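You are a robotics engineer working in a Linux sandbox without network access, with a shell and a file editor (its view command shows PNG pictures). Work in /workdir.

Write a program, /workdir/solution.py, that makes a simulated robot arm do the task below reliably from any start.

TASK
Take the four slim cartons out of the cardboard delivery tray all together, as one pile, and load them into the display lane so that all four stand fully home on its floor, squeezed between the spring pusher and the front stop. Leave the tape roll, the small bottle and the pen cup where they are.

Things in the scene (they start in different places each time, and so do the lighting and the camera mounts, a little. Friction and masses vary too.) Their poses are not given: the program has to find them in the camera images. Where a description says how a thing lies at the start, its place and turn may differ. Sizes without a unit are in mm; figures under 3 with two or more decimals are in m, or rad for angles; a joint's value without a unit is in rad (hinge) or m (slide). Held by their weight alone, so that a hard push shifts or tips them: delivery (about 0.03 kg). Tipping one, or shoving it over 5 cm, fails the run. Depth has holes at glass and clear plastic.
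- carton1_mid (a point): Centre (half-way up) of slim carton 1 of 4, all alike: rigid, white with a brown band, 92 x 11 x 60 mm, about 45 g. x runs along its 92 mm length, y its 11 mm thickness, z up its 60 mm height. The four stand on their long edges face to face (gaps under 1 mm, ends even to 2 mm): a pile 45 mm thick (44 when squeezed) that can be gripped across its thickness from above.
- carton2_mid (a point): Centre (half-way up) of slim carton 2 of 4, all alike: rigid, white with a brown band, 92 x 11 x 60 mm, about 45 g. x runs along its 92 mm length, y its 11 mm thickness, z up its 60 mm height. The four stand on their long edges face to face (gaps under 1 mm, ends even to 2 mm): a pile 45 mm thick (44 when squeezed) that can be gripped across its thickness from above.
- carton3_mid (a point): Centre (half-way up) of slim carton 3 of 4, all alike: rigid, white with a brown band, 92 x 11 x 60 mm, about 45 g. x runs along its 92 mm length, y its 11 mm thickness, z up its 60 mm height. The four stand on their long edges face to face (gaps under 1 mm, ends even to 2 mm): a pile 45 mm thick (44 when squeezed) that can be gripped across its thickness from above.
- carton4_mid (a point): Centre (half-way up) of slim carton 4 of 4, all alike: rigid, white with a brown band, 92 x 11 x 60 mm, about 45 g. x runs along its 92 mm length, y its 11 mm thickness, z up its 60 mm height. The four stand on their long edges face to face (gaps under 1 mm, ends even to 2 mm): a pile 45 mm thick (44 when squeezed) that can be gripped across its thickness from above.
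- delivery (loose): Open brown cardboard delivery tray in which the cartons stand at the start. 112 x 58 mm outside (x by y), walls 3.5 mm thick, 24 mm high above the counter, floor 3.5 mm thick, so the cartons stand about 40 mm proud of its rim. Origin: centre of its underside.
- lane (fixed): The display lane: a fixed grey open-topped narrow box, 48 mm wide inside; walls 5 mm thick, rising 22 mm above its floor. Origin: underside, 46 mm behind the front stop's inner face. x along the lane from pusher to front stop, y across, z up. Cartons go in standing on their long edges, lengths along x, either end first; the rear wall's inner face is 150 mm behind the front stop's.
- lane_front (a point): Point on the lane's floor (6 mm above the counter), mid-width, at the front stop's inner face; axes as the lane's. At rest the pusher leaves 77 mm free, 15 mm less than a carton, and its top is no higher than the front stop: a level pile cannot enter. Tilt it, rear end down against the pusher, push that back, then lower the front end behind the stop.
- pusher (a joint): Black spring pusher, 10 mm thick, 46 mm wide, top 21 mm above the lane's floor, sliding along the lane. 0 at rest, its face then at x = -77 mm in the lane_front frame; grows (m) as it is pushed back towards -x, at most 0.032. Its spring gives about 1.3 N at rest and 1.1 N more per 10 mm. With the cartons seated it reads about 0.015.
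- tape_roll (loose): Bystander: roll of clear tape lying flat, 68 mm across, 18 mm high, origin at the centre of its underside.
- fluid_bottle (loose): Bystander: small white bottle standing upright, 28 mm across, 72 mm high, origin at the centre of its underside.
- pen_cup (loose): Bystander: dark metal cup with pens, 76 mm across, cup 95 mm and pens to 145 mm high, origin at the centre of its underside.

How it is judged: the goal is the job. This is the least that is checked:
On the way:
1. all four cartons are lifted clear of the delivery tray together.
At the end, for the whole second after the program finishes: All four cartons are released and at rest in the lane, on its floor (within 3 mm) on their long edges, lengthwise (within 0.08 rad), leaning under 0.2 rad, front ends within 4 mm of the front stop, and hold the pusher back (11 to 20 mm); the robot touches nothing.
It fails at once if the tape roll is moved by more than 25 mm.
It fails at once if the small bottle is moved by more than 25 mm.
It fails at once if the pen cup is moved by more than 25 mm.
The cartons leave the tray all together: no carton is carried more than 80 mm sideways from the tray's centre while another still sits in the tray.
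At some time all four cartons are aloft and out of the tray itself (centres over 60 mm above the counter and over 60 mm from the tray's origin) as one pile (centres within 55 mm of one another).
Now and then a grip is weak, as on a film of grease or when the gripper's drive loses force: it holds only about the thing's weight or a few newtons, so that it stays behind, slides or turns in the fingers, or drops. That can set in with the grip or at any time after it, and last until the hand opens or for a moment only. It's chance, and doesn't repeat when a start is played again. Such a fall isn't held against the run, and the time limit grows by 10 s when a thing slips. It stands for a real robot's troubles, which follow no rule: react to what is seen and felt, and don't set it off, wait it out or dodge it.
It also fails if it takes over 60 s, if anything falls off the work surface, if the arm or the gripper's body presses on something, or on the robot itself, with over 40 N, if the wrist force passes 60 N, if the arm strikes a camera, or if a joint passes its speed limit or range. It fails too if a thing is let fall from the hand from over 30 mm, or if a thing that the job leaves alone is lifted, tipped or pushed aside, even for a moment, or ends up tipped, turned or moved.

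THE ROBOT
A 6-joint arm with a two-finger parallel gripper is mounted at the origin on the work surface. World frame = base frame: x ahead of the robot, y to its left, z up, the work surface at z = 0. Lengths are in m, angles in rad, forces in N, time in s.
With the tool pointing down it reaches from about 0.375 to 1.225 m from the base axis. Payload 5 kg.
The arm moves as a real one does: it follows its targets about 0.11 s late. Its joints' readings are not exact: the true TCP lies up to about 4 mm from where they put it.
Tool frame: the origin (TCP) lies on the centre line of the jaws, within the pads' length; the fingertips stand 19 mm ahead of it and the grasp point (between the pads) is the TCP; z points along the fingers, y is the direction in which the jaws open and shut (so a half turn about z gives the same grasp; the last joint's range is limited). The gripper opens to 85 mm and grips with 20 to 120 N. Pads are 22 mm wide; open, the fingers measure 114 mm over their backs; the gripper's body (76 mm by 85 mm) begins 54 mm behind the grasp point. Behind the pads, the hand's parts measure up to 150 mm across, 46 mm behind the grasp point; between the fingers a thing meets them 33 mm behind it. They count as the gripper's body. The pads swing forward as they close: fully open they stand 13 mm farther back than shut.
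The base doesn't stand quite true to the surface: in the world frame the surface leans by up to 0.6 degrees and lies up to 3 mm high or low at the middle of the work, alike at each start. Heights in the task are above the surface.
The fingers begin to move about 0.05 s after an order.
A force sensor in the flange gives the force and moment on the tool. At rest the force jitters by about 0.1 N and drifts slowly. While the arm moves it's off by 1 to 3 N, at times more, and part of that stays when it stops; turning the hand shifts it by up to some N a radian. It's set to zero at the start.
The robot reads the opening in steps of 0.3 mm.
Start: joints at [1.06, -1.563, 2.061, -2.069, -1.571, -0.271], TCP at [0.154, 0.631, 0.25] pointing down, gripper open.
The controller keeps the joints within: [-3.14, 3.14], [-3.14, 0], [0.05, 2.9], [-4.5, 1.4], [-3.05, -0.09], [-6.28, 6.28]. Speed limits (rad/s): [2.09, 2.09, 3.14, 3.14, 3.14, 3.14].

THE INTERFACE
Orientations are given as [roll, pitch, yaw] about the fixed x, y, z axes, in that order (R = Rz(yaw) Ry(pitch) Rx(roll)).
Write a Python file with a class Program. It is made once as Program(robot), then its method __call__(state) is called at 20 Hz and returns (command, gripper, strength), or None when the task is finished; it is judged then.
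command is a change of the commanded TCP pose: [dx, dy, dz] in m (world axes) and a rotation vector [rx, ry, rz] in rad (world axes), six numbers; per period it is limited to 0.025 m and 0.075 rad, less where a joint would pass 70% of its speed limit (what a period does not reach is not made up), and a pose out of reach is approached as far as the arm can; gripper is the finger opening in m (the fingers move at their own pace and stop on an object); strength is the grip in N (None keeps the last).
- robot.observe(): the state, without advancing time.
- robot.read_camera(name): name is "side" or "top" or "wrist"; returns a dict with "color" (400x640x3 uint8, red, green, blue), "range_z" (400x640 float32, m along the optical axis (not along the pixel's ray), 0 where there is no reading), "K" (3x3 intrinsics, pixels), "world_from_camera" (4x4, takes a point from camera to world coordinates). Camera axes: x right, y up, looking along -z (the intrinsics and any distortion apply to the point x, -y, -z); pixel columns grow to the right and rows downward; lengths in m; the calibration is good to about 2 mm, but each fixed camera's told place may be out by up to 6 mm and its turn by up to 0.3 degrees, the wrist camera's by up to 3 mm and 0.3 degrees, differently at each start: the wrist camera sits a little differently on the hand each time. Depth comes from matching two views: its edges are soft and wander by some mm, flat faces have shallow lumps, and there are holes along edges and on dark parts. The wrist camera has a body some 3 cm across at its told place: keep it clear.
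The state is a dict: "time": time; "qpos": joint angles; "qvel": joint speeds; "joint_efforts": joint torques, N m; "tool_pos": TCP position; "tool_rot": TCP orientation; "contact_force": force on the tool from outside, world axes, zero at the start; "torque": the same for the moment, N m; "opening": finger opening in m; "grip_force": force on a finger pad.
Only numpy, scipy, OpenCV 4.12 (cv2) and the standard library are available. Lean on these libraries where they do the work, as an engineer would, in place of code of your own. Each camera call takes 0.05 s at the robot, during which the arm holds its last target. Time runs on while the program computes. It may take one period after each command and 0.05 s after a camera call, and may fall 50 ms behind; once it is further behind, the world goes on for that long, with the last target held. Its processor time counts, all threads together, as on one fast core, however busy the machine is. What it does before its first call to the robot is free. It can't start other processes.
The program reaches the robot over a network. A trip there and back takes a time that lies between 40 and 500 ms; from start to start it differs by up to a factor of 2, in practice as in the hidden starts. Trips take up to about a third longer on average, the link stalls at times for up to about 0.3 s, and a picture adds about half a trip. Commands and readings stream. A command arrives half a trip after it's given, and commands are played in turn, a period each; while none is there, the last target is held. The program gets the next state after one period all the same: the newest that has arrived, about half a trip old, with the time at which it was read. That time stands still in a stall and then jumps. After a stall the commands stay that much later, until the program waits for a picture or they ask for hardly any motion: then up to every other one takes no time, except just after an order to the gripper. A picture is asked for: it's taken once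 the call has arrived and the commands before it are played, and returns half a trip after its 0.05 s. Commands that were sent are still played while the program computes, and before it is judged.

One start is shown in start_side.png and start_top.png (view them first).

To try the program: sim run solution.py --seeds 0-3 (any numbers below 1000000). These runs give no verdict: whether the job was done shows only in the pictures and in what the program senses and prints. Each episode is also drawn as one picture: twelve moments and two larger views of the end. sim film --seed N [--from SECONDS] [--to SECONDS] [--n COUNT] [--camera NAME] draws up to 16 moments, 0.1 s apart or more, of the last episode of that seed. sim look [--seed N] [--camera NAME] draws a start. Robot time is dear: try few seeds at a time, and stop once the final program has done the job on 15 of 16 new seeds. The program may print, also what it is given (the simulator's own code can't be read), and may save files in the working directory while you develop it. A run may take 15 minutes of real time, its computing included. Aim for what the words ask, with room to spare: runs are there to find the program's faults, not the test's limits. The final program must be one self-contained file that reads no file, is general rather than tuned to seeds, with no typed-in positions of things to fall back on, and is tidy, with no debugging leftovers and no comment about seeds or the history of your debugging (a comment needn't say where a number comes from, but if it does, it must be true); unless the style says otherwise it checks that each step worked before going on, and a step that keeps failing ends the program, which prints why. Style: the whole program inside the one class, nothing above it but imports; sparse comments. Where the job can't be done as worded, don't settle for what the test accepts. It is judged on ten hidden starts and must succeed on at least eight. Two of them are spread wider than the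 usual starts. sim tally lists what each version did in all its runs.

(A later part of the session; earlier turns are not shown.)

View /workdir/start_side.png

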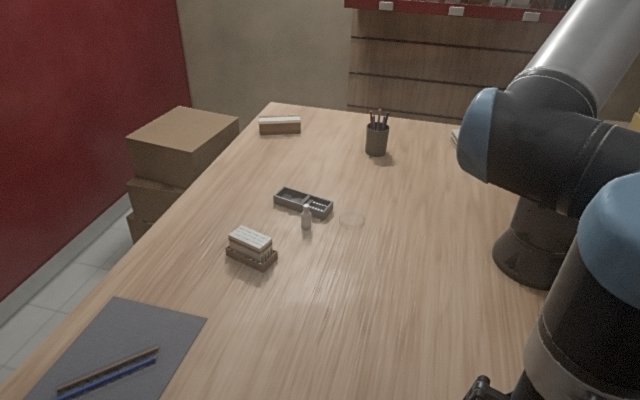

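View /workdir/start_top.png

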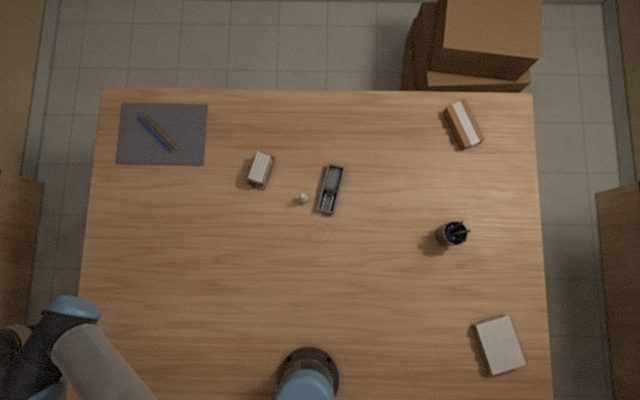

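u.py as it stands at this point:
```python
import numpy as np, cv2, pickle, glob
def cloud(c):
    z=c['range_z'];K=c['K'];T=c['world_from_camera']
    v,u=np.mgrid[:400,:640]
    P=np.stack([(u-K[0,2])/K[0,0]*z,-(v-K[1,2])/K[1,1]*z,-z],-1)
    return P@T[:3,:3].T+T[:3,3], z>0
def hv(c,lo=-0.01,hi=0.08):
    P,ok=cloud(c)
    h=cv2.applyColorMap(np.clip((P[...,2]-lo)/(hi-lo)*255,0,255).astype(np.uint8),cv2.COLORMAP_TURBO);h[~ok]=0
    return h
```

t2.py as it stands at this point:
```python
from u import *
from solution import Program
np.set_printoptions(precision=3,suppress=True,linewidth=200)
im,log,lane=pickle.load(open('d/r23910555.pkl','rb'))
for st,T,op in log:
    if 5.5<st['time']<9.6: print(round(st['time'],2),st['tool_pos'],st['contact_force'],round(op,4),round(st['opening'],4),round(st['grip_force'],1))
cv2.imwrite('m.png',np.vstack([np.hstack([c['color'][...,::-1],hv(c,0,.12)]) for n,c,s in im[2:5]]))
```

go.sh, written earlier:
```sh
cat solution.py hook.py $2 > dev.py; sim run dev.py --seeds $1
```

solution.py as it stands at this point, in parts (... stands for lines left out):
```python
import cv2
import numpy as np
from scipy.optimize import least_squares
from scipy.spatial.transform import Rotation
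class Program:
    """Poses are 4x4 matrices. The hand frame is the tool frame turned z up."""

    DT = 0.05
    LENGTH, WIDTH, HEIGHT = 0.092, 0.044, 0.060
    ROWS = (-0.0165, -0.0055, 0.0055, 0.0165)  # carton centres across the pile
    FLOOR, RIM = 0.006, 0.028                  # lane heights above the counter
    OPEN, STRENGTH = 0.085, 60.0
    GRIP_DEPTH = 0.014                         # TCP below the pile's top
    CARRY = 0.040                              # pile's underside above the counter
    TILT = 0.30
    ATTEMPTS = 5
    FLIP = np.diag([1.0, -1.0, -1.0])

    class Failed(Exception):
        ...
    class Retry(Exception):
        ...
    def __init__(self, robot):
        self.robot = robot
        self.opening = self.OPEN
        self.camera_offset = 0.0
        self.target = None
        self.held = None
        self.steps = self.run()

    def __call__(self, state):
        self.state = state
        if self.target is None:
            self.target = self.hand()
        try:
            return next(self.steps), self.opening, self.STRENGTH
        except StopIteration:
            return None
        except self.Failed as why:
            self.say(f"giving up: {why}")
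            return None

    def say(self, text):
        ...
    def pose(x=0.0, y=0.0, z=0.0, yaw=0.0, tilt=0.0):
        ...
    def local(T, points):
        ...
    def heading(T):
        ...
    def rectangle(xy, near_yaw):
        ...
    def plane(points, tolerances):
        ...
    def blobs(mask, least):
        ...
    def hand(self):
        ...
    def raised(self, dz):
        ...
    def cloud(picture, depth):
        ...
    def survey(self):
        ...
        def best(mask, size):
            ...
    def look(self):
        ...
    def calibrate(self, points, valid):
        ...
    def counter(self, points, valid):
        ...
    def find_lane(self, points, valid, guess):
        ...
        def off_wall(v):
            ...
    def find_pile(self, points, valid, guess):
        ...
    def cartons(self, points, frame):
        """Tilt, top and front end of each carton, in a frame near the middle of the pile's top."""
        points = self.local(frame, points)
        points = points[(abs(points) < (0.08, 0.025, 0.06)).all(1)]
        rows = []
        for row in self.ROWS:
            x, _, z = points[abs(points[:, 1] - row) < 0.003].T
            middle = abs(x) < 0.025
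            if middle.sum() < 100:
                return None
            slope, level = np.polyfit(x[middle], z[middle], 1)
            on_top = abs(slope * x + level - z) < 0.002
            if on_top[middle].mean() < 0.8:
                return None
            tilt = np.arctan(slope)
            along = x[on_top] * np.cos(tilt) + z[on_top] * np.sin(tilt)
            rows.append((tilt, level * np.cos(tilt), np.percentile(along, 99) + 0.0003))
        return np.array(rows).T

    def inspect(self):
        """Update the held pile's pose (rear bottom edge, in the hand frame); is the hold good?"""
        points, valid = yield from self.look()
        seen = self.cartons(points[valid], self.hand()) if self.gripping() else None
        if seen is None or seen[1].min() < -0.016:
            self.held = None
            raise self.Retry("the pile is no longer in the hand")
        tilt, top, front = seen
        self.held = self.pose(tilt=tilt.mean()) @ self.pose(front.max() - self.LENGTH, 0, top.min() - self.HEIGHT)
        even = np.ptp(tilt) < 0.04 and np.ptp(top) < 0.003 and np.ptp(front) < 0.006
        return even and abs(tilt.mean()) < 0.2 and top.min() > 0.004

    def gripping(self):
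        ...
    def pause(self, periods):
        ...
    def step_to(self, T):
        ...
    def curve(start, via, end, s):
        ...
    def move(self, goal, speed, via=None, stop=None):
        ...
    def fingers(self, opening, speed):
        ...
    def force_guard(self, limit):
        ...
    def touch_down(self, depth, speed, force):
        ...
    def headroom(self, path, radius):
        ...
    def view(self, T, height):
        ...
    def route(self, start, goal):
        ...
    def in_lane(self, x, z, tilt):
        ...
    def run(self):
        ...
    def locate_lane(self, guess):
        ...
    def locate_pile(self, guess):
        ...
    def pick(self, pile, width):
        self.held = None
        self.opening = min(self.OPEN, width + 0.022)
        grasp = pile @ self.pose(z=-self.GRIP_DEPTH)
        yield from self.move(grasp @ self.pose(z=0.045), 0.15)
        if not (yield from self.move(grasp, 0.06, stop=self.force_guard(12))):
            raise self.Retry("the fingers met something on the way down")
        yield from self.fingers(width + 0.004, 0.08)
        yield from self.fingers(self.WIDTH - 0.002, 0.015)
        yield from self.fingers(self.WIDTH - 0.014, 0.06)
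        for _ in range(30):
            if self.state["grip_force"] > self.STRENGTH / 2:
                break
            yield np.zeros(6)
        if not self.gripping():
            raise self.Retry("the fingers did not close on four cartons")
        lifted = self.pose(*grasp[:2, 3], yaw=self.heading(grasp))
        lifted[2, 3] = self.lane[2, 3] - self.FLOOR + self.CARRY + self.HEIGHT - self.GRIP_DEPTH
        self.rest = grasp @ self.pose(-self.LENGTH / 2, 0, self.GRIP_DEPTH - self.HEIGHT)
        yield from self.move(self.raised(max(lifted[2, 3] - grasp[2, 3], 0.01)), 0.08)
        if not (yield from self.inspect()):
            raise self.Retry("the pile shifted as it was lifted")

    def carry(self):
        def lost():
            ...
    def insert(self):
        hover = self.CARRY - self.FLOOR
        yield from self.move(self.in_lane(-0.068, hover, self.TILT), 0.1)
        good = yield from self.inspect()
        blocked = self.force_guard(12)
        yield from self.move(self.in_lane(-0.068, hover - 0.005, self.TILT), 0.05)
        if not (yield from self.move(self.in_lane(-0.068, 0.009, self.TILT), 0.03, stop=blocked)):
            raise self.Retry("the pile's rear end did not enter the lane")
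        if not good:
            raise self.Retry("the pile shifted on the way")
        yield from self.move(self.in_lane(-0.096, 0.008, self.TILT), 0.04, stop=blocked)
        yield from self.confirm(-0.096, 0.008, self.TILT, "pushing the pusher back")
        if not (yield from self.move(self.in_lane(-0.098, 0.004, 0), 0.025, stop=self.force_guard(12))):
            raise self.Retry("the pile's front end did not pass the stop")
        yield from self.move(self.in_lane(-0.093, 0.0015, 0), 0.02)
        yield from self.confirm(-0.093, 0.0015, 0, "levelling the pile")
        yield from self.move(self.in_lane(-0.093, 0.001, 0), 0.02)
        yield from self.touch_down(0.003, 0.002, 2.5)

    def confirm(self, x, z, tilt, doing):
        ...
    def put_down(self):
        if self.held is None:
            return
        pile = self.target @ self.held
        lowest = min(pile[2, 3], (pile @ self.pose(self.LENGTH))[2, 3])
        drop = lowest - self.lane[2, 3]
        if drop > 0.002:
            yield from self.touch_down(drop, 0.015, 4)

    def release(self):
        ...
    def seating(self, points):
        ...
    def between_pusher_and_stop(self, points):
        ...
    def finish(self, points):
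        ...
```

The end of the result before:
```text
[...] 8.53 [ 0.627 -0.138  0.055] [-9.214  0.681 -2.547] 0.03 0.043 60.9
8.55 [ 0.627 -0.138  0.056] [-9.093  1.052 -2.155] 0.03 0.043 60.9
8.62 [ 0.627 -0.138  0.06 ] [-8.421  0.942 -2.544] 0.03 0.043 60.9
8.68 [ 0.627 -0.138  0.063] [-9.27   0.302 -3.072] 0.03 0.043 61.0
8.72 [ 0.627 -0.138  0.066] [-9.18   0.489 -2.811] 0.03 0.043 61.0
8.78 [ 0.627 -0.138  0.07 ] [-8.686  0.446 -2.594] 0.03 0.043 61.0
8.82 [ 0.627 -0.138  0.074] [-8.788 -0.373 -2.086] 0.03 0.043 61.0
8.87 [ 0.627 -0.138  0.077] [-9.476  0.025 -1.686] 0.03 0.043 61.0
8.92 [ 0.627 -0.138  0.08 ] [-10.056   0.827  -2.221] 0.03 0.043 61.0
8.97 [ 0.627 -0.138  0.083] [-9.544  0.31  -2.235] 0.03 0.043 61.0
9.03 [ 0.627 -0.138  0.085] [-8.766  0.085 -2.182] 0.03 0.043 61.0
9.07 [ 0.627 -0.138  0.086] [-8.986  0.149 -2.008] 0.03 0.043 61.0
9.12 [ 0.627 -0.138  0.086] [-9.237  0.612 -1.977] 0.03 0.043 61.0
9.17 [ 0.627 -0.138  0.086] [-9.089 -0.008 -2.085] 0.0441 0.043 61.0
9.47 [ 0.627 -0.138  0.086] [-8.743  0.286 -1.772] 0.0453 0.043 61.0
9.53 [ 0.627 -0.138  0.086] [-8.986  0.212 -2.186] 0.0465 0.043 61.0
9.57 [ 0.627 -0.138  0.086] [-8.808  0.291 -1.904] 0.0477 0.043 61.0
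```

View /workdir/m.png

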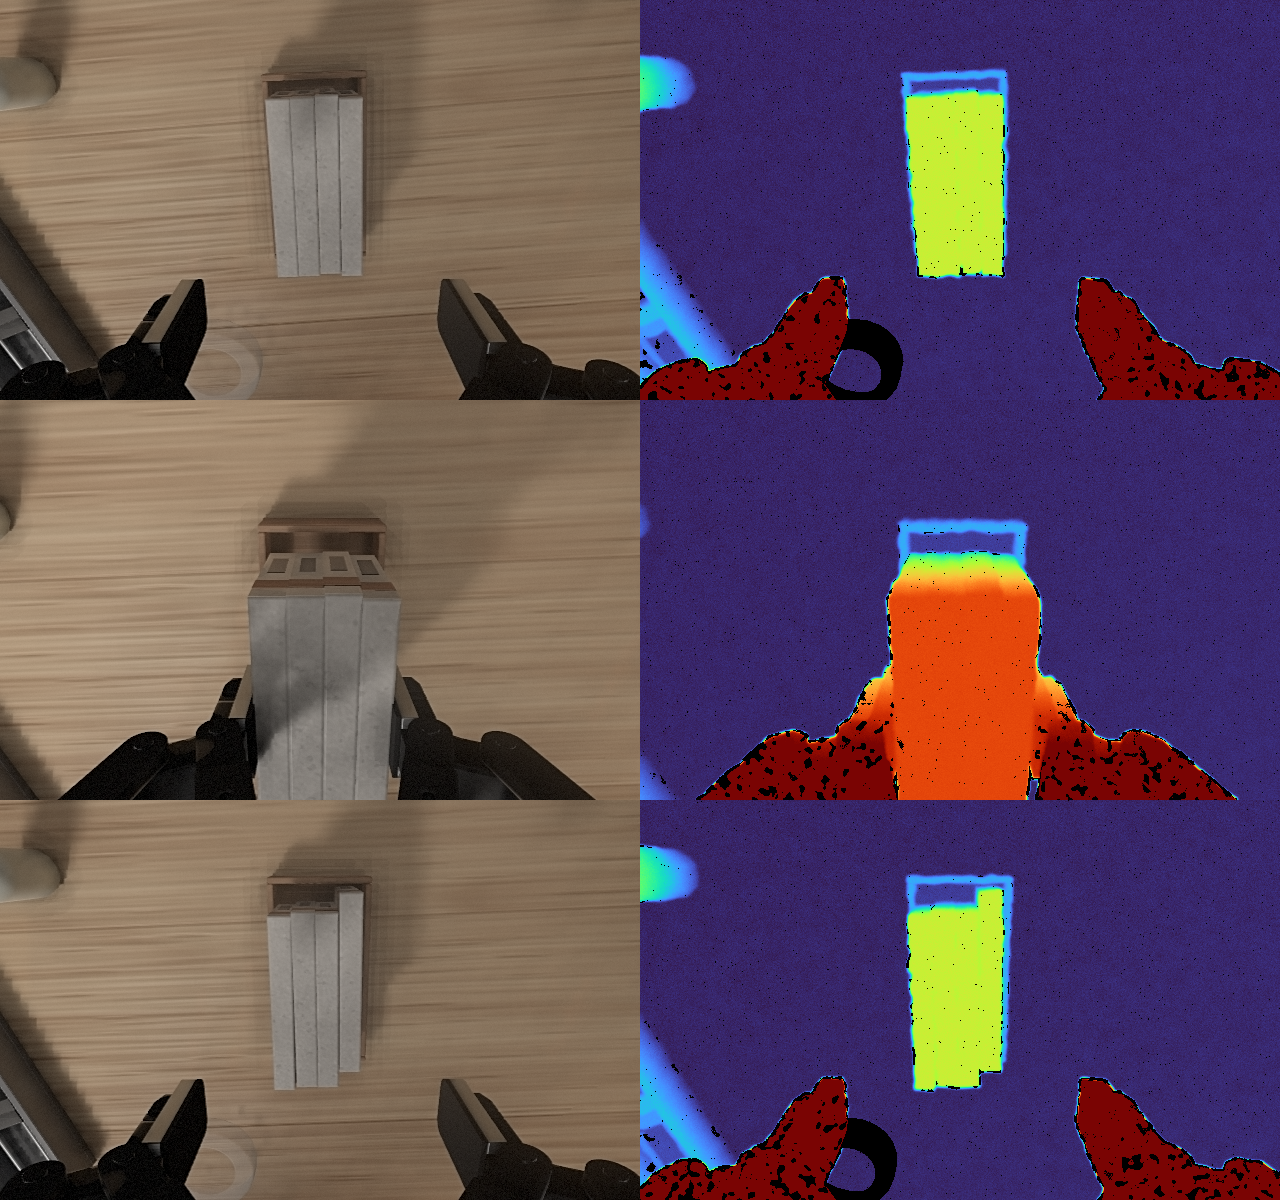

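```bash
cd /workdir; cat > t2.py <<'E'
from u import *
from solution import Program
np.set_printoptions(precision=1,suppress=True,linewidth=200)
im,log,lane=pickle.load(open('d/r23910555.pkl','rb'))
p=Program(None)
n,c,p.state=im[1];P,ok=cloud(c);p.calibrate(P,ok);print(p.camera_offset)
n,c,p.state=im[3];P,ok=cloud(c);P=P-p.camera_offset*p.hand()[:3,1]
Q=p.local(p.hand(),P[ok])*1e3
for r in p.ROWS:
    m=(abs(Q[:,1]-r*1e3)<3)&(abs(Q[:,0])<25)&(abs(Q[:,2])<60); print(m.sum(),np.percentile(Q[m,2],[0,1,5,50,95,99,100]))
print(p.cartons(P[ok],p.hand()),p.gripping())
E
python3 t2.py
```

```text
0.001230827155041983
3005 [12.1 12.6 13.  14.  56.1 57.8 59. ]
2495 [11.6 12.5 12.9 13.8 14.7 15.1 15.5]
2490 [12.3 12.8 13.1 14.  14.8 15.3 16. ]
3143 [11.7 12.7 13.1 14.1 56.2 57.7 58.6]
None True
```

```bash
cd /workdir; python3 - <<'E'
s=open('solution.py').read()
def rep(a,b):
    global s
    assert s.count(a)==1,a
    s=s.replace(a,b)
rep("(0.08, 0.025, 0.06)","(0.08, 0.025, 0.036)")
rep("    OPEN, STRENGTH = 0.085, 60.0\n","    SLOT = 0.109                               # free length with the pusher fully back\n    OPEN, FIRM, GENTLE = 0.085, 50.0, 20.0\n")
rep("        self.camera_offset = 0.0\n","        self.strength = self.FIRM\n        self.camera_offset = 0.0\n")
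rep("self.opening, self.STRENGTH","self.opening, self.strength")
rep("self.STRENGTH / 2","self.FIRM / 2")
rep('''        seen = self.cartons(points[valid], self.hand()) if self.gripping() else None
        if seen is None or seen[1].min() < -0.016:
            self.held = None
            raise self.Retry("the pile is no longer in the hand")
        tilt, top, front = seen
        self.held = self.pose(tilt=tilt.mean()) @ self.pose(front.max() - self.LENGTH, 0, top.min() - self.HEIGHT)
        even = np.ptp(tilt) < 0.04 and np.ptp(top) < 0.003 and np.ptp(front) < 0.006
''','''        seen = self.cartons(points[valid], self.hand())
        if seen is None or not self.gripping():
            raise self.Retry("the four cartons are not all in the hand")
        tilt, top, front = seen
        self.held = self.pose(tilt=tilt.mean()) @ self.pose(front.min() - self.LENGTH, 0, top.min() - self.HEIGHT)
        self.held_length = self.LENGTH + np.ptp(front)
        even = np.ptp(tilt) < 0.04 and np.ptp(top) < 0.003 and self.held_length < self.SLOT - 0.003
''')
rep("        self.rest = grasp @ self.pose(-self.LENGTH / 2, 0, self.GRIP_DEPTH - self.HEIGHT)\n","        self.held = self.pose(-self.LENGTH / 2, 0, self.GRIP_DEPTH - self.HEIGHT)\n")
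rep("        self.held = None\n        self.opening = min(","        self.strength = self.FIRM\n        self.opening = min(")
rep('''        yield from self.move(self.in_lane(-0.096, 0.008, self.TILT), 0.04, stop=blocked)
        yield from self.confirm(-0.096, 0.008, self.TILT, "pushing the pusher back")
        if not (yield from self.move(self.in_lane(-0.098, 0.004, 0), 0.025, stop=self.force_guard(12))):
            raise self.Retry("the pile's front end did not pass the stop")
        yield from self.move(self.in_lane(-0.093, 0.0015, 0), 0.02)
        yield from self.confirm(-0.093, 0.0015, 0, "levelling the pile")
        yield from self.move(self.in_lane(-0.093, 0.001, 0), 0.02)
''','''        back = -self.held_length - min(0.006, (self.SLOT - self.held_length) / 2)
        yield from self.move(self.in_lane(back + 0.004, 0.008, self.TILT), 0.04, stop=blocked)
        yield from self.confirm(back + 0.004, 0.008, self.TILT, "pushing the pusher back")
        if not (yield from self.move(self.in_lane(back, 0.004, 0), 0.025, stop=self.force_guard(12))):
            raise self.Retry("the pile's front end did not pass the stop")
        yield from self.confirm(back, 0.004, 0, "levelling the pile")
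        yield from self.move(self.in_lane(-self.held_length - 0.001, 0.001, 0), 0.015)
''')
rep('''        if self.held is None:
            return
''','''        if self.held is None or self.state["opening"] < 0.04:
            return
        self.strength = self.GENTLE
''')
rep("touch_down(drop, 0.015, 4)","touch_down(drop, 0.012, 4)")
open('solution.py','w').write(s)
E
sh go.sh 0-2
```

```text
seed 0: ran (28.92 s, 0.14 s of it while the program computed)
  peaks (forces smoothed over 0.04 s; joint_speed as a share of its limit): {'wrist_N': 9.81, 'joint_speed': 0.3}
  printed:
     11.9 tilt [ 3.8  0.5  2.  -6. ] top [13.7 13.5 13.7 13.8] front [47.  45.4 46.5 45.6] F [ 8.4 -7.5 -2.6] g 51
     18.2 tilt [ 0.5 -0.4  1.8 -5.4] top [13.6 13.6 13.7 13.8] front [47.  45.  46.4 45.4] F [  8.7 -13.    0.9] g 51
     21.3 tilt [2.2 3.5 3.7 0. ] top [13.7 13.6 13.8 13.8] front [47.  45.1 46.5 45.4] F [ 11.8 -14.1   2.8] g 51
     23.1 tilt [ 3.5  3.5  5.1 -1.2] top [13.7 13.6 13.7 13.8] front [47.1 45.1 46.5 45.6] F [ 11.7 -14.8  -0.2] g 51
     touch True 1.8
     27.5 tilt [ 2.6 -1.3  2.8  1.7] top [0.1 0.  0.2 0.1] front [44.3 44.7 44.7 44.5] F [  9.2 -12.9   0.2] g 0
     27.5 tilt [ 2.6 -1.3  2.8  1.7] top [0.1 0.  0.2 0.1] front [44.3 44.7 44.7 44.5] F [  9.2 -12.9   0.2] g 0
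    27.5 s: all four cartons are home in the lane
    d/r23979629.pkl
seed 1: ran (23.3 s, 0.13 s of it while the program computed)
  peaks (forces smoothed over 0.04 s; joint_speed as a share of its limit): {'wrist_N': 17.04, 'joint_speed': 0.31}
  printed:
     9.3 tilt [-0.8  0.7 -1.7 -0. ] top [13.9 13.9 14.  14. ] front [45.2 46.6 46.  45.7] F [-8.6  0.6 -2.2] g 51
     12.8 tilt [-1.6 -0.4 -1.4  0.5] top [13.9 13.9 14.  14. ] front [45.3 46.5 46.1 45.8] F [-7.9 -0.6 -3.1] g 51
     15.9 tilt [-0.6  1.8 -0.2 -1.3] top [13.9 13.9 14.  14. ] front [45.3 46.7 46.2 45.6] F [-4.3  1.1 -0.9] g 51
     17.6 tilt [-1.5  0.4 -1.5  0.2] top [13.9 13.8 14.  14. ] front [45.1 46.7 46.1 45.6] F [-3.1 -0.3  0.2] g 51
     touch True 1.5
     21.9 tilt [ 0.3 -6.4  2.6  3.1] top [0.3 0.4 0.6 0.5] front [45.  44.7 44.7 44.7] F [-6.2 -0.4  0. ] g 0
     21.9 tilt [ 0.3 -6.4  2.6  3.1] top [0.3 0.4 0.6 0.5] front [45.  44.7 44.7 44.7] F [-6.2 -0.4  0. ] g 0
    21.9 s: all four cartons are home in the lane
    d/r23979765.pkl
seed 2: ran (28.1 s, 0.19 s of it while the program computed)
  peaks (forces smoothed over 0.04 s; joint_speed as a share of its limit): {'wrist_N': 15.76, 'joint_speed': 0.35}
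  printed:
     11.6 tilt [-1.7 -2.3  1.1 -3.7] top [14.  13.9 14.  13.9] front [46.5 46.4 46.6 46.2] F [-4.  -1.  -2.4] g 51
     17.6 tilt [-1.2 -3.6 -1.7 -8.4] top [13.9 13.8 13.9 13.9] front [46.4 46.1 46.4 46. ] F [-3.5 -1.4 -2.5] g 51
     20.7 tilt [ 0.8 -2.4  2.1 -4.8] top [14.  13.9 14.  14. ] front [46.5 46.3 46.7 46.1] F [ 0.3 -1.4  0.2] g 51
     22.4 tilt [ 1.1 -1.6 -0.1 -2.3] top [14.  14.  14.  13.9] front [46.5 46.3 46.5 46.3] F [-0.3 -2.8 -0.1] g 51
     touch True 1.4
     26.7 tilt [-2.4 -1.4  0.9  0.9] top [0.1 0.2 0.3 0.2] front [44.4 44.4 44.5 45.1] F [-3.2 -1.9 -0.1] g 0
     26.7 tilt [-2.4 -1.4  0.9  0.9] top [0.1 0.2 0.3 0.2] front [44.4 44.4 44.5 45.1] F [-3.2 -1.9 -0.1] g 0
    26.7 s: all four cartons are home in the lane
    d/r23979716.pkl
seed 0 drawn, picture: /workdir/pics/film_13_0.png
seed 1 drawn, picture: /workdir/pics/film_13_1.png
seed 2 drawn, picture: /workdir/pics/film_13_2.png
3 run
```

View /workdir/pics/film_13_1.png

```bash
cd /workdir; cat > t2.py <<'E'
from u import *
import sys
np.set_printoptions(precision=1,suppress=True,linewidth=200)
im,log,lane=pickle.load(open(sys.argv[1],'rb'))
for st,T,op in log[::int(sys.argv[4])]:
    if float(sys.argv[2])<st['time']<float(sys.argv[3]): print('%.2f'%st['time'],(st['tool_pos']-lane[:3,3])@lane[:3,:3]*1e3,(T[:3,3]-lane[:3,3])@lane[:3,:3]*1e3,st['contact_force']@lane[:3,:3],'%.1f %.1f %.0f'%(op*1e3,st['opening']*1e3,st['grip_force']))
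cv2.imwrite('m.png',np.vstack([np.hstack([c['color'][...,::-1],hv(c,0,.12)]) for n,c,s in im[-3:]]))
E
python3 t2.py d/r23979765.pkl 12.8 21 2
```

View /workdir/m.png

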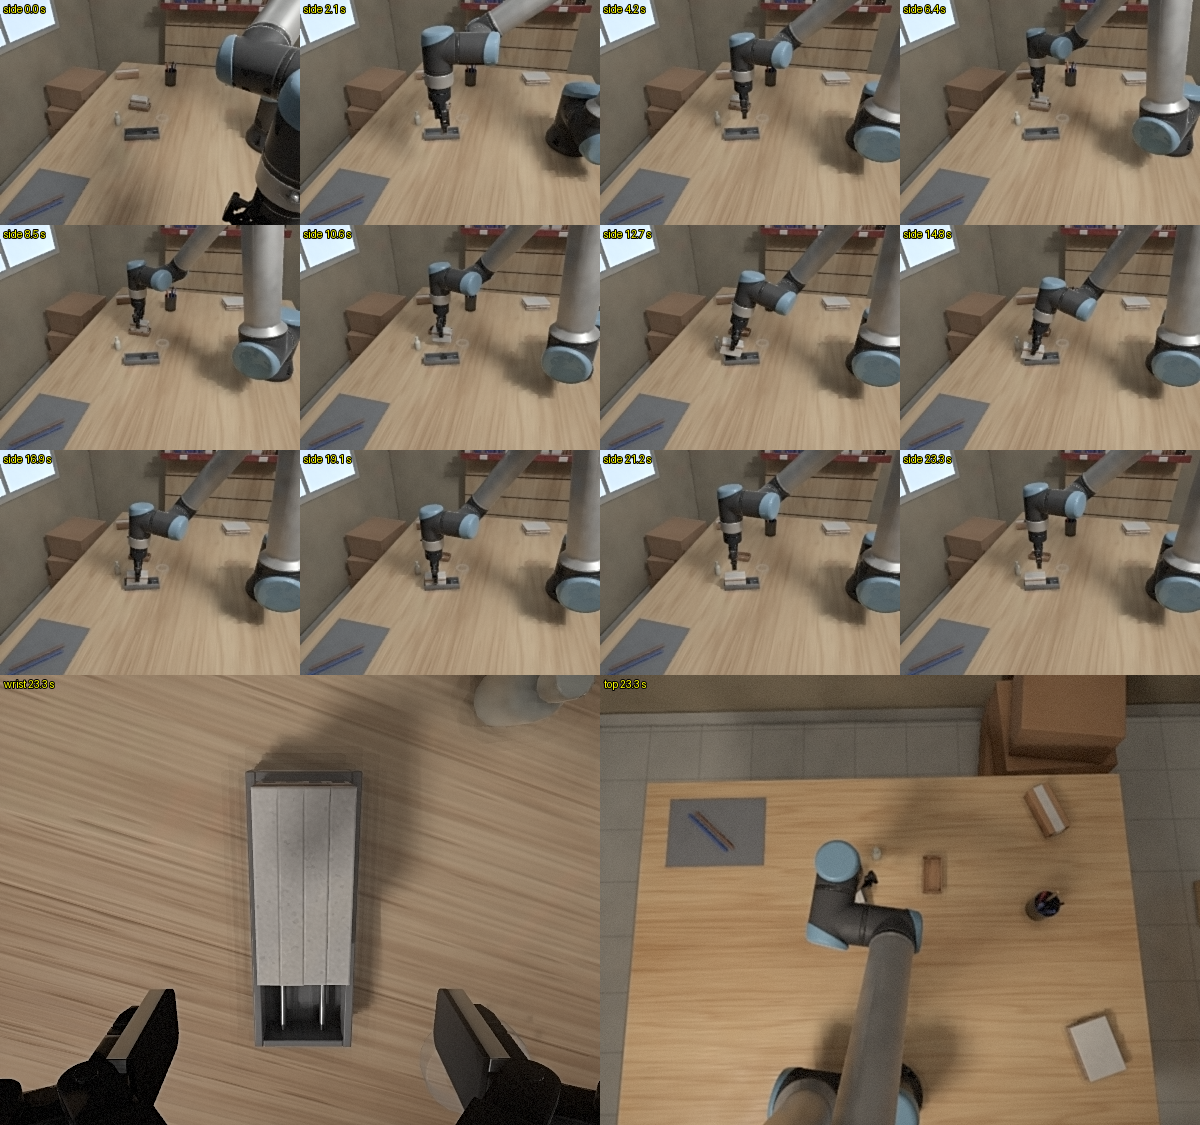

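```text
12.85 [-37.1   0.1  91.8] [-37.    0.   91.1] [-7.4  1.9 -2.9] 30.0 43.0 51
12.97 [-37.1   0.1  91.7] [-37.    0.   88.8] [-7.7  1.7 -3.2] 30.0 43.0 51
13.07 [-37.1   0.   91.5] [-37.    0.   87.1] [-7.7  1.4 -2.8] 30.0 43.0 51
13.16 [-37.1   0.   90.3] [-37.   -0.   86.9] [-8.4  1.6 -2.8] 30.0 43.0 51
13.27 [-37.1   0.1  88.1] [-37.   -0.   86.5] [-7.2  2.  -3.2] 30.0 43.0 51
13.36 [-37.2   0.1  87. ] [-37.   -0.   85.3] [-7.7  1.3 -2.9] 30.0 43.0 51
13.47 [-37.1   0.1  86.6] [-37.   -0.   83.2] [-7.7  1.2 -2.4] 30.0 43.0 51
13.57 [-37.1   0.   86.1] [-37.   -0.   80.4] [-7.8  1.2 -2.4] 30.0 43.0 51
13.67 [-37.1   0.   84.7] [-37.   -0.   77.6] [-7.2  1.2 -2.7] 30.0 43.0 51
13.77 [-37.1   0.1  82.4] [-37.   -0.   74.7] [-7.4  1.3 -3. ] 30.0 43.0 51
13.87 [-37.1   0.1  79.7] [-37.   -0.   71.9] [-7.3  1.5 -3.2] 30.0 43.0 51
13.95 [-37.1   0.1  77.3] [-37.   -0.   69.4] [-8.4  1.7 -3. ] 30.0 43.0 51
14.06 [-37.1   0.1  74.2] [-37.   -0.   67.7] [-7.8  1.2 -3. ] 30.0 43.0 51
14.17 [-37.1   0.1  71.4] [-37.  -0.  67.] [-7.5  1.1 -1.9] 30.0 43.0 51
14.26 [-37.1   0.1  69.3] [-37.   -0.   66.9] [-8.3  0.8 -2.4] 30.0 43.0 51
14.37 [-37.2   0.1  67.6] [-37.2   0.   66.9] [-8.4  1.5 -3. ] 30.0 43.0 51
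14.47 [-37.1   0.1  66.9] [-38.1  -0.   66.8] [-8.2  1.8 -3.3] 30.0 43.0 51
14.56 [-37.2   0.1  66.8] [-40.4  -0.   66.8] [-8.1  1.7 -3. ] 30.0 43.0 51
14.67 [-37.5   0.   66.7] [-43.8  -0.   66.6] [-7.8  1.3 -2.9] 30.0 43.0 51
14.76 [-38.5   0.   66.7] [-47.7  -0.   66.5] [-7.3  1.8 -3.2] 30.0 43.0 51
14.86 [-40.9   0.   66.6] [-51.6  -0.   66.3] [-7.4  1.4 -2.6] 30.0 43.0 51
14.97 [-44.4   0.   66.6] [-55.5   0.   66.2] [-6.1  1.3 -3.1] 30.0 43.0 51
15.06 [-47.8   0.   66.5] [-59.2   0.   66.1] [-5.   1.8 -3. ] 30.0 43.0 51
15.17 [-51.9  -0.   66.4] [-62.1   0.   66. ] [-5.5  1.5 -2.6] 30.0 43.0 51
15.26 [-55.4  -0.   66.3] [-63.7   0.   65.9] [-4.4  2.2 -2.6] 30.0 43.0 51
15.37 [-59.2  -0.   66.2] [-64.2   0.   65.9] [-4.2  1.  -1. ] 30.0 43.0 51
15.45 [-61.5  -0.1  66.2] [-64.2   0.   65.9] [-4.5  1.6 -0.8] 30.0 43.0 51
15.53 [-62.9  -0.1  66.2] [-64.2   0.   65.9] [-4.1  2.2 -1.1] 30.0 43.0 51
15.67 [-63.7  -0.1  66.2] [-64.2   0.   65.9] [-4.2  2.  -1.3] 30.0 43.0 51
15.97 [-63.8  -0.1  66.2] [-64.1   0.   65.8] [-3.9  2.2 -1.1] 30.0 43.0 51
16.07 [-63.8  -0.1  66.2] [-63.8   0.   65.3] [-3.8  2.2 -1.1] 30.0 43.0 51
16.18 [-63.8  -0.   66.1] [-62.9   0.   64.1] [-4.3  2.1 -0.7] 30.0 43.0 51
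16.27 [-63.7  -0.1  65.9] [-61.6  -0.   62.4] [-4.   2.5 -0.4] 30.0 43.0 51
16.38 [-63.2  -0.1  65.1] [-60.2   0.   60.5] [-4.4  1.4  0.7] 30.0 43.0 51
16.48 [-62.2  -0.1  63.8] [-58.7   0.   58.5] [-4.8  1.7 -0.2] 30.0 43.0 51
16.57 [-60.8  -0.2  62.1] [-57.2   0.   56.5] [-3.8  1.6  0.3] 30.0 43.0 51
16.68 [-59.3  -0.2  60.2] [-55.8   0.   54.5] [-4.4  1.1  0.6] 30.0 43.0 51
16.77 [-57.8  -0.2  58.2] [-54.4  -0.   52.7] [-3.6  0.8  0.3] 30.0 43.0 51
16.88 [-56.3  -0.2  56.2] [-53.3   0.   51.2] [-3.9  1.3  0. ] 30.0 43.0 51
16.96 [-55.1  -0.2  54.6] [-52.7  -0.   50.4] [-3.3  0.7  1.3] 30.0 43.0 51
17.07 [-53.6  -0.2  52.5] [-52.5   0.   50.1] [-3.4  0.9 -0.4] 30.0 43.0 51
17.17 [-52.7  -0.2  51.4] [-52.5  -0.   50.1] [-3.   1.4  0.3] 30.0 43.0 51
17.27 [-52.2  -0.2  50.7] [-52.5  -0.   50.1] [-3.2  0.9 -0.1] 30.0 43.0 51
17.37 [-52.   -0.2  50.4] [-52.5  -0.   50.1] [-2.8  0.6 -0.2] 30.0 43.0 51
17.70 [-52.1  -0.2  50.4] [-52.4   0.   50. ] [-2.8  0.8  0.2] 30.0 43.0 51
17.80 [-52.1  -0.2  50.4] [-51.8  -0.   49.7] [-3.4  0.9  0.1] 30.0 43.0 51
17.90 [-52.   -0.2  50.3] [-50.7  -0.   49. ] [-3.1  0.9 -0.2] 30.0 43.0 51
18.00 [-51.7  -0.1  50.1] [-49.5   0.   48.3] [-3.3  1.4  0.5] 30.0 43.0 51
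18.07 [-51.2  -0.1  49.8] [-48.4   0.   47.6] [-3.1  1.6  0.7] 30.0 43.0 51
18.19 [-50.1  -0.1  49.1] [-47.8  -0.   47.2] [-3.3  1.   0.6] 30.0 43.0 51
18.30 [-48.9  -0.1  48.3] [-47.7  -0.   47.2] [-3.4  1.3  0. ] 30.0 43.0 51
18.40 [-48.   -0.1  47.7] [-47.7  -0.   47.2] [-3.3  0.9 -0.2] 30.0 43.0 51
18.48 [-47.6  -0.1  47.5] [-47.7  -0.   47.2] [-4.1  1.2  0.1] 30.0 43.0 51
18.60 [-47.4  -0.1  47.4] [-47.7   0.   47. ] [-4.3  1.5 -0.1] 30.0 43.0 51
18.69 [-47.4  -0.1  47.3] [-47.7   0.   46.8] [-3.6  1.1 -0.2] 30.0 43.0 51
18.80 [-47.4  -0.1  47.3] [-47.7   0.   46.6] [-4.1  1.  -0.2] 30.0 43.0 51
18.90 [-47.4  -0.1  47.1] [-47.7   0.   46.4] [-3.9  1.   0.3] 30.0 43.0 51
19.00 [-47.4  -0.1  46.9] [-47.7   0.   46.2] [-3.9  1.1 -0.2] 30.0 43.0 51
19.07 [-47.4  -0.1  46.8] [-47.7   0.   46. ] [-3.9  0.7 -0. ] 30.0 43.0 51
19.18 [-47.4  -0.1  46.6] [-47.7   0.   45.8] [-4.1  1.   0.2] 30.0 43.0 51
19.30 [-47.3  -0.1  46.4] [-47.7   0.   45.7] [-7.3  2.   7.1] 44.1 43.0 52
19.40 [-47.3  -0.1  46.4] [-47.7   0.   45.7] [-9.8  2.8 13.2] 46.5 43.0 53
19.50 [-47.2  -0.1  46.3] [-47.7   0.   45.7] [-3.7  1.6  0.7] 48.8 43.8 12
19.58 [-47.6  -0.   45.8] [-47.7   0.   45.7] [-7.   1.   0.3] 53.2 45.2 0
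19.70 [-47.7   0.   45.7] [-47.7   0.   45.7] [-6.8  0.9  0.5] 59.6 48.4 0
19.80 [-47.7   0.   45.7] [-47.7   0.   45.7] [-6.8  0.9  0.6] 66.0 51.4 0
19.89 [-47.7   0.   45.7] [-47.7   0.   45.8] [-6.8  1.4  0. ] 66.0 56.8 0
20.00 [-47.7   0.   45.7] [-47.7  -0.   48. ] [-6.9  1.5  0.3] 66.0 64.2 0
20.09 [-47.7  -0.   45.7] [-47.7  -0.   54.8] [-6.6  1.2  0.1] 66.0 66.1 0
20.19 [-47.8   0.   46.1] [-47.8  -0.   65.1] [-7.1  1.5 -0.1] 66.0 66.1 0
20.30 [-47.9   0.   49.4] [-47.8  -0.1  76.2] [-7.   1.4 -1.6] 66.0 66.1 0
20.40 [-47.9   0.   56.5] [-47.9  -0.1  86.5] [-7.3  1.1 -1.4] 66.0 66.1 0
20.50 [-47.8  -0.   66.6] [-47.9  -0.1  93.3] [-6.2  1.6 -0.8] 66.0 66.1 0
20.60 [-47.8  -0.1  77.4] [-47.9  -0.1  95.5] [-7.7  1.2 -0.8] 66.0 66.1 0
20.70 [-47.8  -0.2  87. ] [-47.9  -0.1  96.8] [-5.9  1.2  0.9] 85.0 66.1 0
20.80 [-47.7  -0.2  93. ] [-48.   -0.2 107.9] [-6.8  0.7 -0.1] 85.0 66.1 0
20.89 [-47.8  -0.2  95.2] [-48.1  -0.2 123.1] [-7.2  0.9 -0.8] 85.0 66.6 0
```

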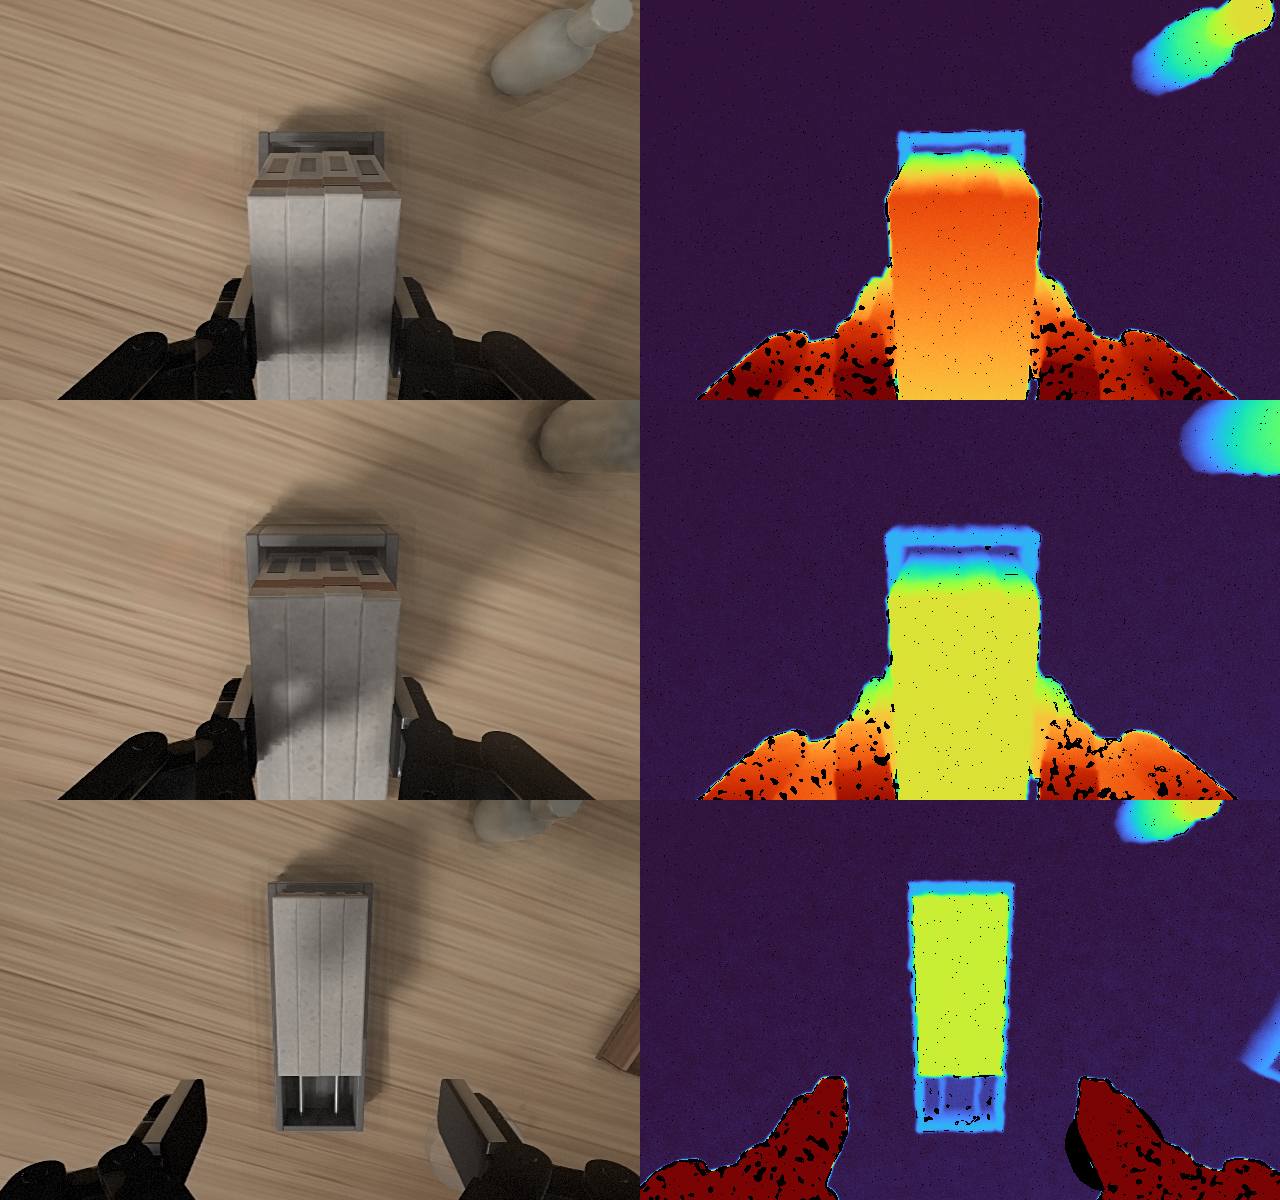

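```bash
cd /workdir; sh go.sh 3-10 | grep -v drawn
```

```text
seed 3: ran (24.52 s, 0.19 s of it while the program computed)
  peaks (forces smoothed over 0.04 s; joint_speed as a share of its limit): {'wrist_N': 20.88, 'joint_speed': 0.35}
  printed:
     9.2 tilt [-0.8  0.5 -2.6 -4.2] top [13.4 13.4 13.6 13.6] front [44.9 45.8 46.  46.8] F [ 0.1 -2.4 -3. ] g 51
     13.8 tilt [-0.6  1.8 -3.3 -1. ] top [13.4 13.4 13.6 13.6] front [44.7 45.8 45.9 46.8] F [ 0.4 -2.7 -2.1] g 51
     17.0 tilt [ 1.9  3.8 -0.3 -2. ] top [13.4 13.4 13.6 13.6] front [45.  46.  45.9 46.8] F [ 4.5 -3.6 -0.2] g 51
     18.7 tilt [ 2.1  2.4 -0.6 -3. ] top [13.4 13.4 13.6 13.6] front [44.9 45.9 46.1 47. ] F [ 4.7 -2.5 -0.2] g 51
     touch True 2.1
     23.1 tilt [2.3 1.1 1.3 0.1] top [0.1 0.  0.1 0.1] front [44.4 44.8 44.7 44.7] F [ 1.1 -2.5 -0.2] g 0
     23.1 tilt [2.3 1.1 1.3 0.1] top [0.1 0.  0.1 0.1] front [44.4 44.8 44.7 44.7] F [ 1.1 -2.5 -0.2] g 0
    23.1 s: all four cartons are home in the lane
    d/r24011873.pkl
seed 4: ran (24.47 s, 0.17 s of it while the program computed)
  peaks (forces smoothed over 0.04 s; joint_speed as a share of its limit): {'wrist_N': 8.79, 'joint_speed': 0.36}
  printed:
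     10.1 tilt [-10.8  -3.   -7.  -12.3] top [14.5 14.4 14.6 14.7] front [45.9 46.3 46.6 46.5] F [ 3.7  7.9 -2.4] g 51
     14.7 tilt [-9.5 -7.8 -8.7 -9.9] top [14.5 14.4 14.5 14.7] front [45.7 46.  46.5 46.4] F [ 1.7  7.6 -3.4] g 51
     17.8 tilt [ -9.6  -4.9 -10.7 -14. ] top [14.6 14.4 14.7 14.7] front [45.8 46.2 46.5 46.3] F [ 5.8  7.2 -1.2] g 51
     19.5 tilt [-9.4 -8.1 -6.9 -7.7] top [14.6 14.4 14.6 14.7] front [45.9 46.1 46.5 46.5] F [5.2 5.9 0.4] g 51
     touch True 0.4
     23.1 tilt [ 6.8 -3.1  1.7 -0.8] top [0.8 0.5 0.7 0.6] front [44.9 44.6 44.9 45.2] F [2.  7.2 0. ] g 0
     23.1 tilt [ 6.8 -3.1  1.7 -0.8] top [0.8 0.5 0.7 0.6] front [44.9 44.6 44.9 45.2] F [2.  7.2 0. ] g 0
    23.1 s: all four cartons are home in the lane
    d/r24011878.pkl
seed 5: ran (24.95 s, 0.23 s of it while the program computed)
  peaks (forces smoothed over 0.04 s; joint_speed as a share of its limit): {'wrist_N': 7.74, 'joint_speed': 0.31}
  printed:
     9.8 tilt [ -6.9  -8.8  -8.9 -11.4] top [14.3 14.2 14.5 14.5] front [46.9 46.5 45.9 45.3] F [ 5.5 -4.4 -2. ] g 51
     15.3 tilt [ -8.8  -9.1  -8.5 -10.4] top [14.4 14.3 14.4 14.6] front [46.7 46.4 45.8 45.2] F [ 2.3 -2.2 -1.3] g 51
     18.4 tilt [ -7.8  -4.8  -7.9 -11. ] top [14.4 14.3 14.5 14.6] front [46.7 46.6 46.  45.2] F [ 6.5 -4.2  0.5] g 51
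     20.0 tilt [ -5.2  -6.8 -10.2  -5.8] top [14.4 14.3 14.5 14.6] front [46.9 46.5 46.  45.2] F [ 9.4 -2.1  0.9] g 51
     touch True 0.4
     23.6 tilt [ 4.2  1.8  1.1 -2. ] top [0.7 0.6 0.7 0.6] front [44.8 44.6 44.6 44.6] F [ 5.8 -2.5  0.5] g 0
     23.6 tilt [ 4.2  1.8  1.1 -2. ] top [0.7 0.6 0.7 0.6] front [44.8 44.6 44.6 44.6] F [ 5.8 -2.5  0.5] g 0
    23.6 s: all four cartons are home in the lane
    d/r24011866.pkl
seed 6: ran (26.18 s, 0.21 s of it while the program computed)
  peaks (forces smoothed over 0.04 s; joint_speed as a share of its limit): {'wrist_N': 24.28, 'joint_speed': 0.42}
  printed:
     10.8 tilt [ 2.6  0.9 -0.2 -3.1] top [14.1 14.  14.2 14.1] front [46.5 48.2 46.5 46.4] F [ 2.9 -7.1 -2. ] g 51
     15.8 tilt [ 0.4  0.4 -2.2 -6.3] top [14.  14.  14.1 14.1] front [46.3 48.  46.4 46.3] F [ 4.2 -7.   0. ] g 51
     19.0 tilt [ 1.2  4.8 -0.2 -3.4] top [14.1 14.  14.2 14.2] front [46.6 48.  46.5 46.4] F [ 8.1 -6.6  3.5] g 51
     20.7 tilt [ 2.5  3.4 -0.3 -1.8] top [14.1 14.  14.2 14.2] front [46.4 48.  46.6 46.2] F [ 6.9 -7.9  0.5] g 51
     touch True 1.3
     24.8 tilt [-2.1 -1.8 -6.3  0.6] top [0.4 0.2 0.5 0.4] front [44.6 44.6 44.9 45. ] F [ 4.1 -7.  -0. ] g 0
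     24.8 tilt [-2.1 -1.8 -6.3  0.6] top [0.4 0.2 0.5 0.4] front [44.6 44.6 44.9 45. ] F [ 4.1 -7.  -0. ] g 0
    24.8 s: all four cartons are home in the lane
    d/r24011866.pkl
seed 7: ran (24.07 s, 0.18 s of it while the program computed)
  peaks (forces smoothed over 0.04 s; joint_speed as a share of its limit): {'wrist_N': 16.17, 'joint_speed': 0.3}
  printed:
     9.5 tilt [-4.1 -3.5 -1.4 -2.4] top [13.7 13.6 13.6 13.6] front [45.5 45.5 46.7 45.1] F [-0.6 -4.1 -1.9] g 51
     13.5 tilt [-3.9 -3.7 -4.9 -4.5] top [13.6 13.5 13.6 13.5] front [45.5 45.6 46.8 45. ] F [-2.3 -5.  -1.1] g 51
     16.6 tilt [-2.8  0.1 -0.1 -0.4] top [13.7 13.6 13.7 13.6] front [45.5 45.8 46.9 45.2] F [ 1.5 -6.8  0.5] g 51
     18.4 tilt [-2.4  1.2 -2.1 -0. ] top [13.7 13.6 13.7 13.7] front [45.7 45.6 46.8 45.3] F [ 2.  -5.4  0.9] g 51
     touch True 1.8
     22.7 tilt [ 0.  -3.6  2.   2.1] top [0.1 0.1 0.4 0.3] front [44.8 44.4 44.6 44.8] F [-0.9 -4.9 -0.2] g 0
     22.7 tilt [ 0.  -3.6  2.   2.1] top [0.1 0.1 0.4 0.3] front [44.8 44.4 44.6 44.8] F [-0.9 -4.9 -0.2] g 0
    22.7 s: all four cartons are home in the lane
    d/r24027363.pkl
seed 8: ran (24.89 s, 0.17 s of it while the program computed)
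  peaks (forces smoothed over 0.04 s; joint_speed as a share of its limit): {'wrist_N': 26.97, 'joint_speed': 0.37}
  printed:
     10.4 tilt [ 1.2  0.9 -3.4 -2. ] top [13.9 13.7 13.9 13.8] front [46.3 45.3 46.7 45.8] F [-3.1  9.  -2.3] g 51
     14.4 tilt [-2.1 -1.7 -2.5 -2.4] top [13.8 13.7 13.8 13.7] front [46.3 45.4 46.4 45.8] F [-3.5  8.2 -4.8] g 51
     17.5 tilt [1.5 0.3 0.1 2. ] top [13.9 13.8 13.9 13.8] front [46.3 45.5 46.6 45.9] F [ 0.1  9.5 -1.2] g 51
     19.2 tilt [2.7 1.4 0.1 0.7] top [13.9 13.8 13.9 13.8] front [46.2 45.4 46.7 45.8] F [ 0.4  8.8 -0. ] g 51
     touch True 1.8
     23.5 tilt [ 2.4  0.  -1.9 -1.1] top [0.1 0.1 0.3 0.2] front [44.5 44.6 45.2 45.1] F [-2.4  7.9 -0.2] g 0
     23.5 tilt [ 2.4  0.  -1.9 -1.1] top [0.1 0.1 0.3 0.2] front [44.5 44.6 45.2 45.1] F [-2.4  7.9 -0.2] g 0
    23.5 s: all four cartons are home in the lane
    d/r24027328.pkl
seed 9: ran (24.05 s, 0.19 s of it while the program computed)
  peaks (forces smoothed over 0.04 s; joint_speed as a share of its limit): {'wrist_N': 11.46, 'joint_speed': 0.32}
  printed:
     9.1 tilt [ 0.3 -0.8 -2.4 -6.1] top [13.6 13.5 13.7 13.7] front [44.4 45.3 45.4 45.4] F [-2.  -3.  -2.9] g 51
     13.7 tilt [-0.3 -0.7 -2.3 -8.7] top [13.6 13.5 13.7 13.8] front [44.3 45.3 45.4 45.3] F [-3.4 -3.2 -2.8] g 51
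     16.8 tilt [ 1.5  1.7 -2.7 -5.8] top [13.7 13.5 13.7 13.8] front [44.5 45.3 45.6 45.2] F [-0.1 -2.3  0.4] g 51
     18.4 tilt [ 0.7  1.2 -1.9 -3.5] top [13.6 13.5 13.7 13.8] front [44.7 45.3 45.5 45.4] F [-0.1 -2.6  0.3] g 51
     touch True 1.7
     22.6 tilt [-0.4  4.   1.  -2.7] top [0.2 0.  0.3 0.3] front [44.5 45.1 45.3 45.1] F [-2.7 -3.1 -0.5] g 0
     22.6 tilt [-0.4  4.   1.  -2.7] top [0.2 0.  0.3 0.3] front [44.5 45.1 45.3 45.1] F [-2.7 -3.1 -0.5] g 0
    22.6 s: all four cartons are home in the lane
    d/r24027475.pkl
seed 10: ran (24.55 s, 0.13 s of it while the program computed)
  peaks (forces smoothed over 0.04 s; joint_speed as a share of its limit): {'wrist_N': 13.16, 'joint_speed': 0.31}
  printed:
     10.4 tilt [ 0.4  2.4 -1.7 -2.3] top [14.  13.9 14.1 14.1] front [46.2 45.6 45.7 45.7] F [ 1.4  2.1 -2.7] g 51
     14.4 tilt [-1.3  0.  -2.5 -0.6] top [13.9 13.8 14.  14. ] front [46.2 45.6 45.7 45.6] F [ 4.   2.2 -2.4] g 51
     17.4 tilt [ 2.8  1.1  3.1 -1. ] top [14.  13.9 14.1 14.2] front [46.1 45.7 45.9 45.7] F [8.  1.8 1.5] g 51
     19.1 tilt [ 1.7  3.  -0.6  1.4] top [14.  13.9 14.1 14.1] front [46.2 45.9 45.8 46. ] F [6.8 0.7 0.3] g 51
     touch True 1.3
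     23.1 tilt [-1.8 -1.8 -2.   1.7] top [0.4 0.3 0.4 0.4] front [44.8 44.8 45.3 44.5] F [3.5 2.3 0.1] g 0
     23.1 tilt [-1.8 -1.8 -2.   1.7] top [0.4 0.3 0.4 0.4] front [44.8 44.8 45.3 44.5] F [3.5 2.3 0.1] g 0
    23.1 s: all four cartons are home in the lane
    d/r24028485.pkl
8 run
```

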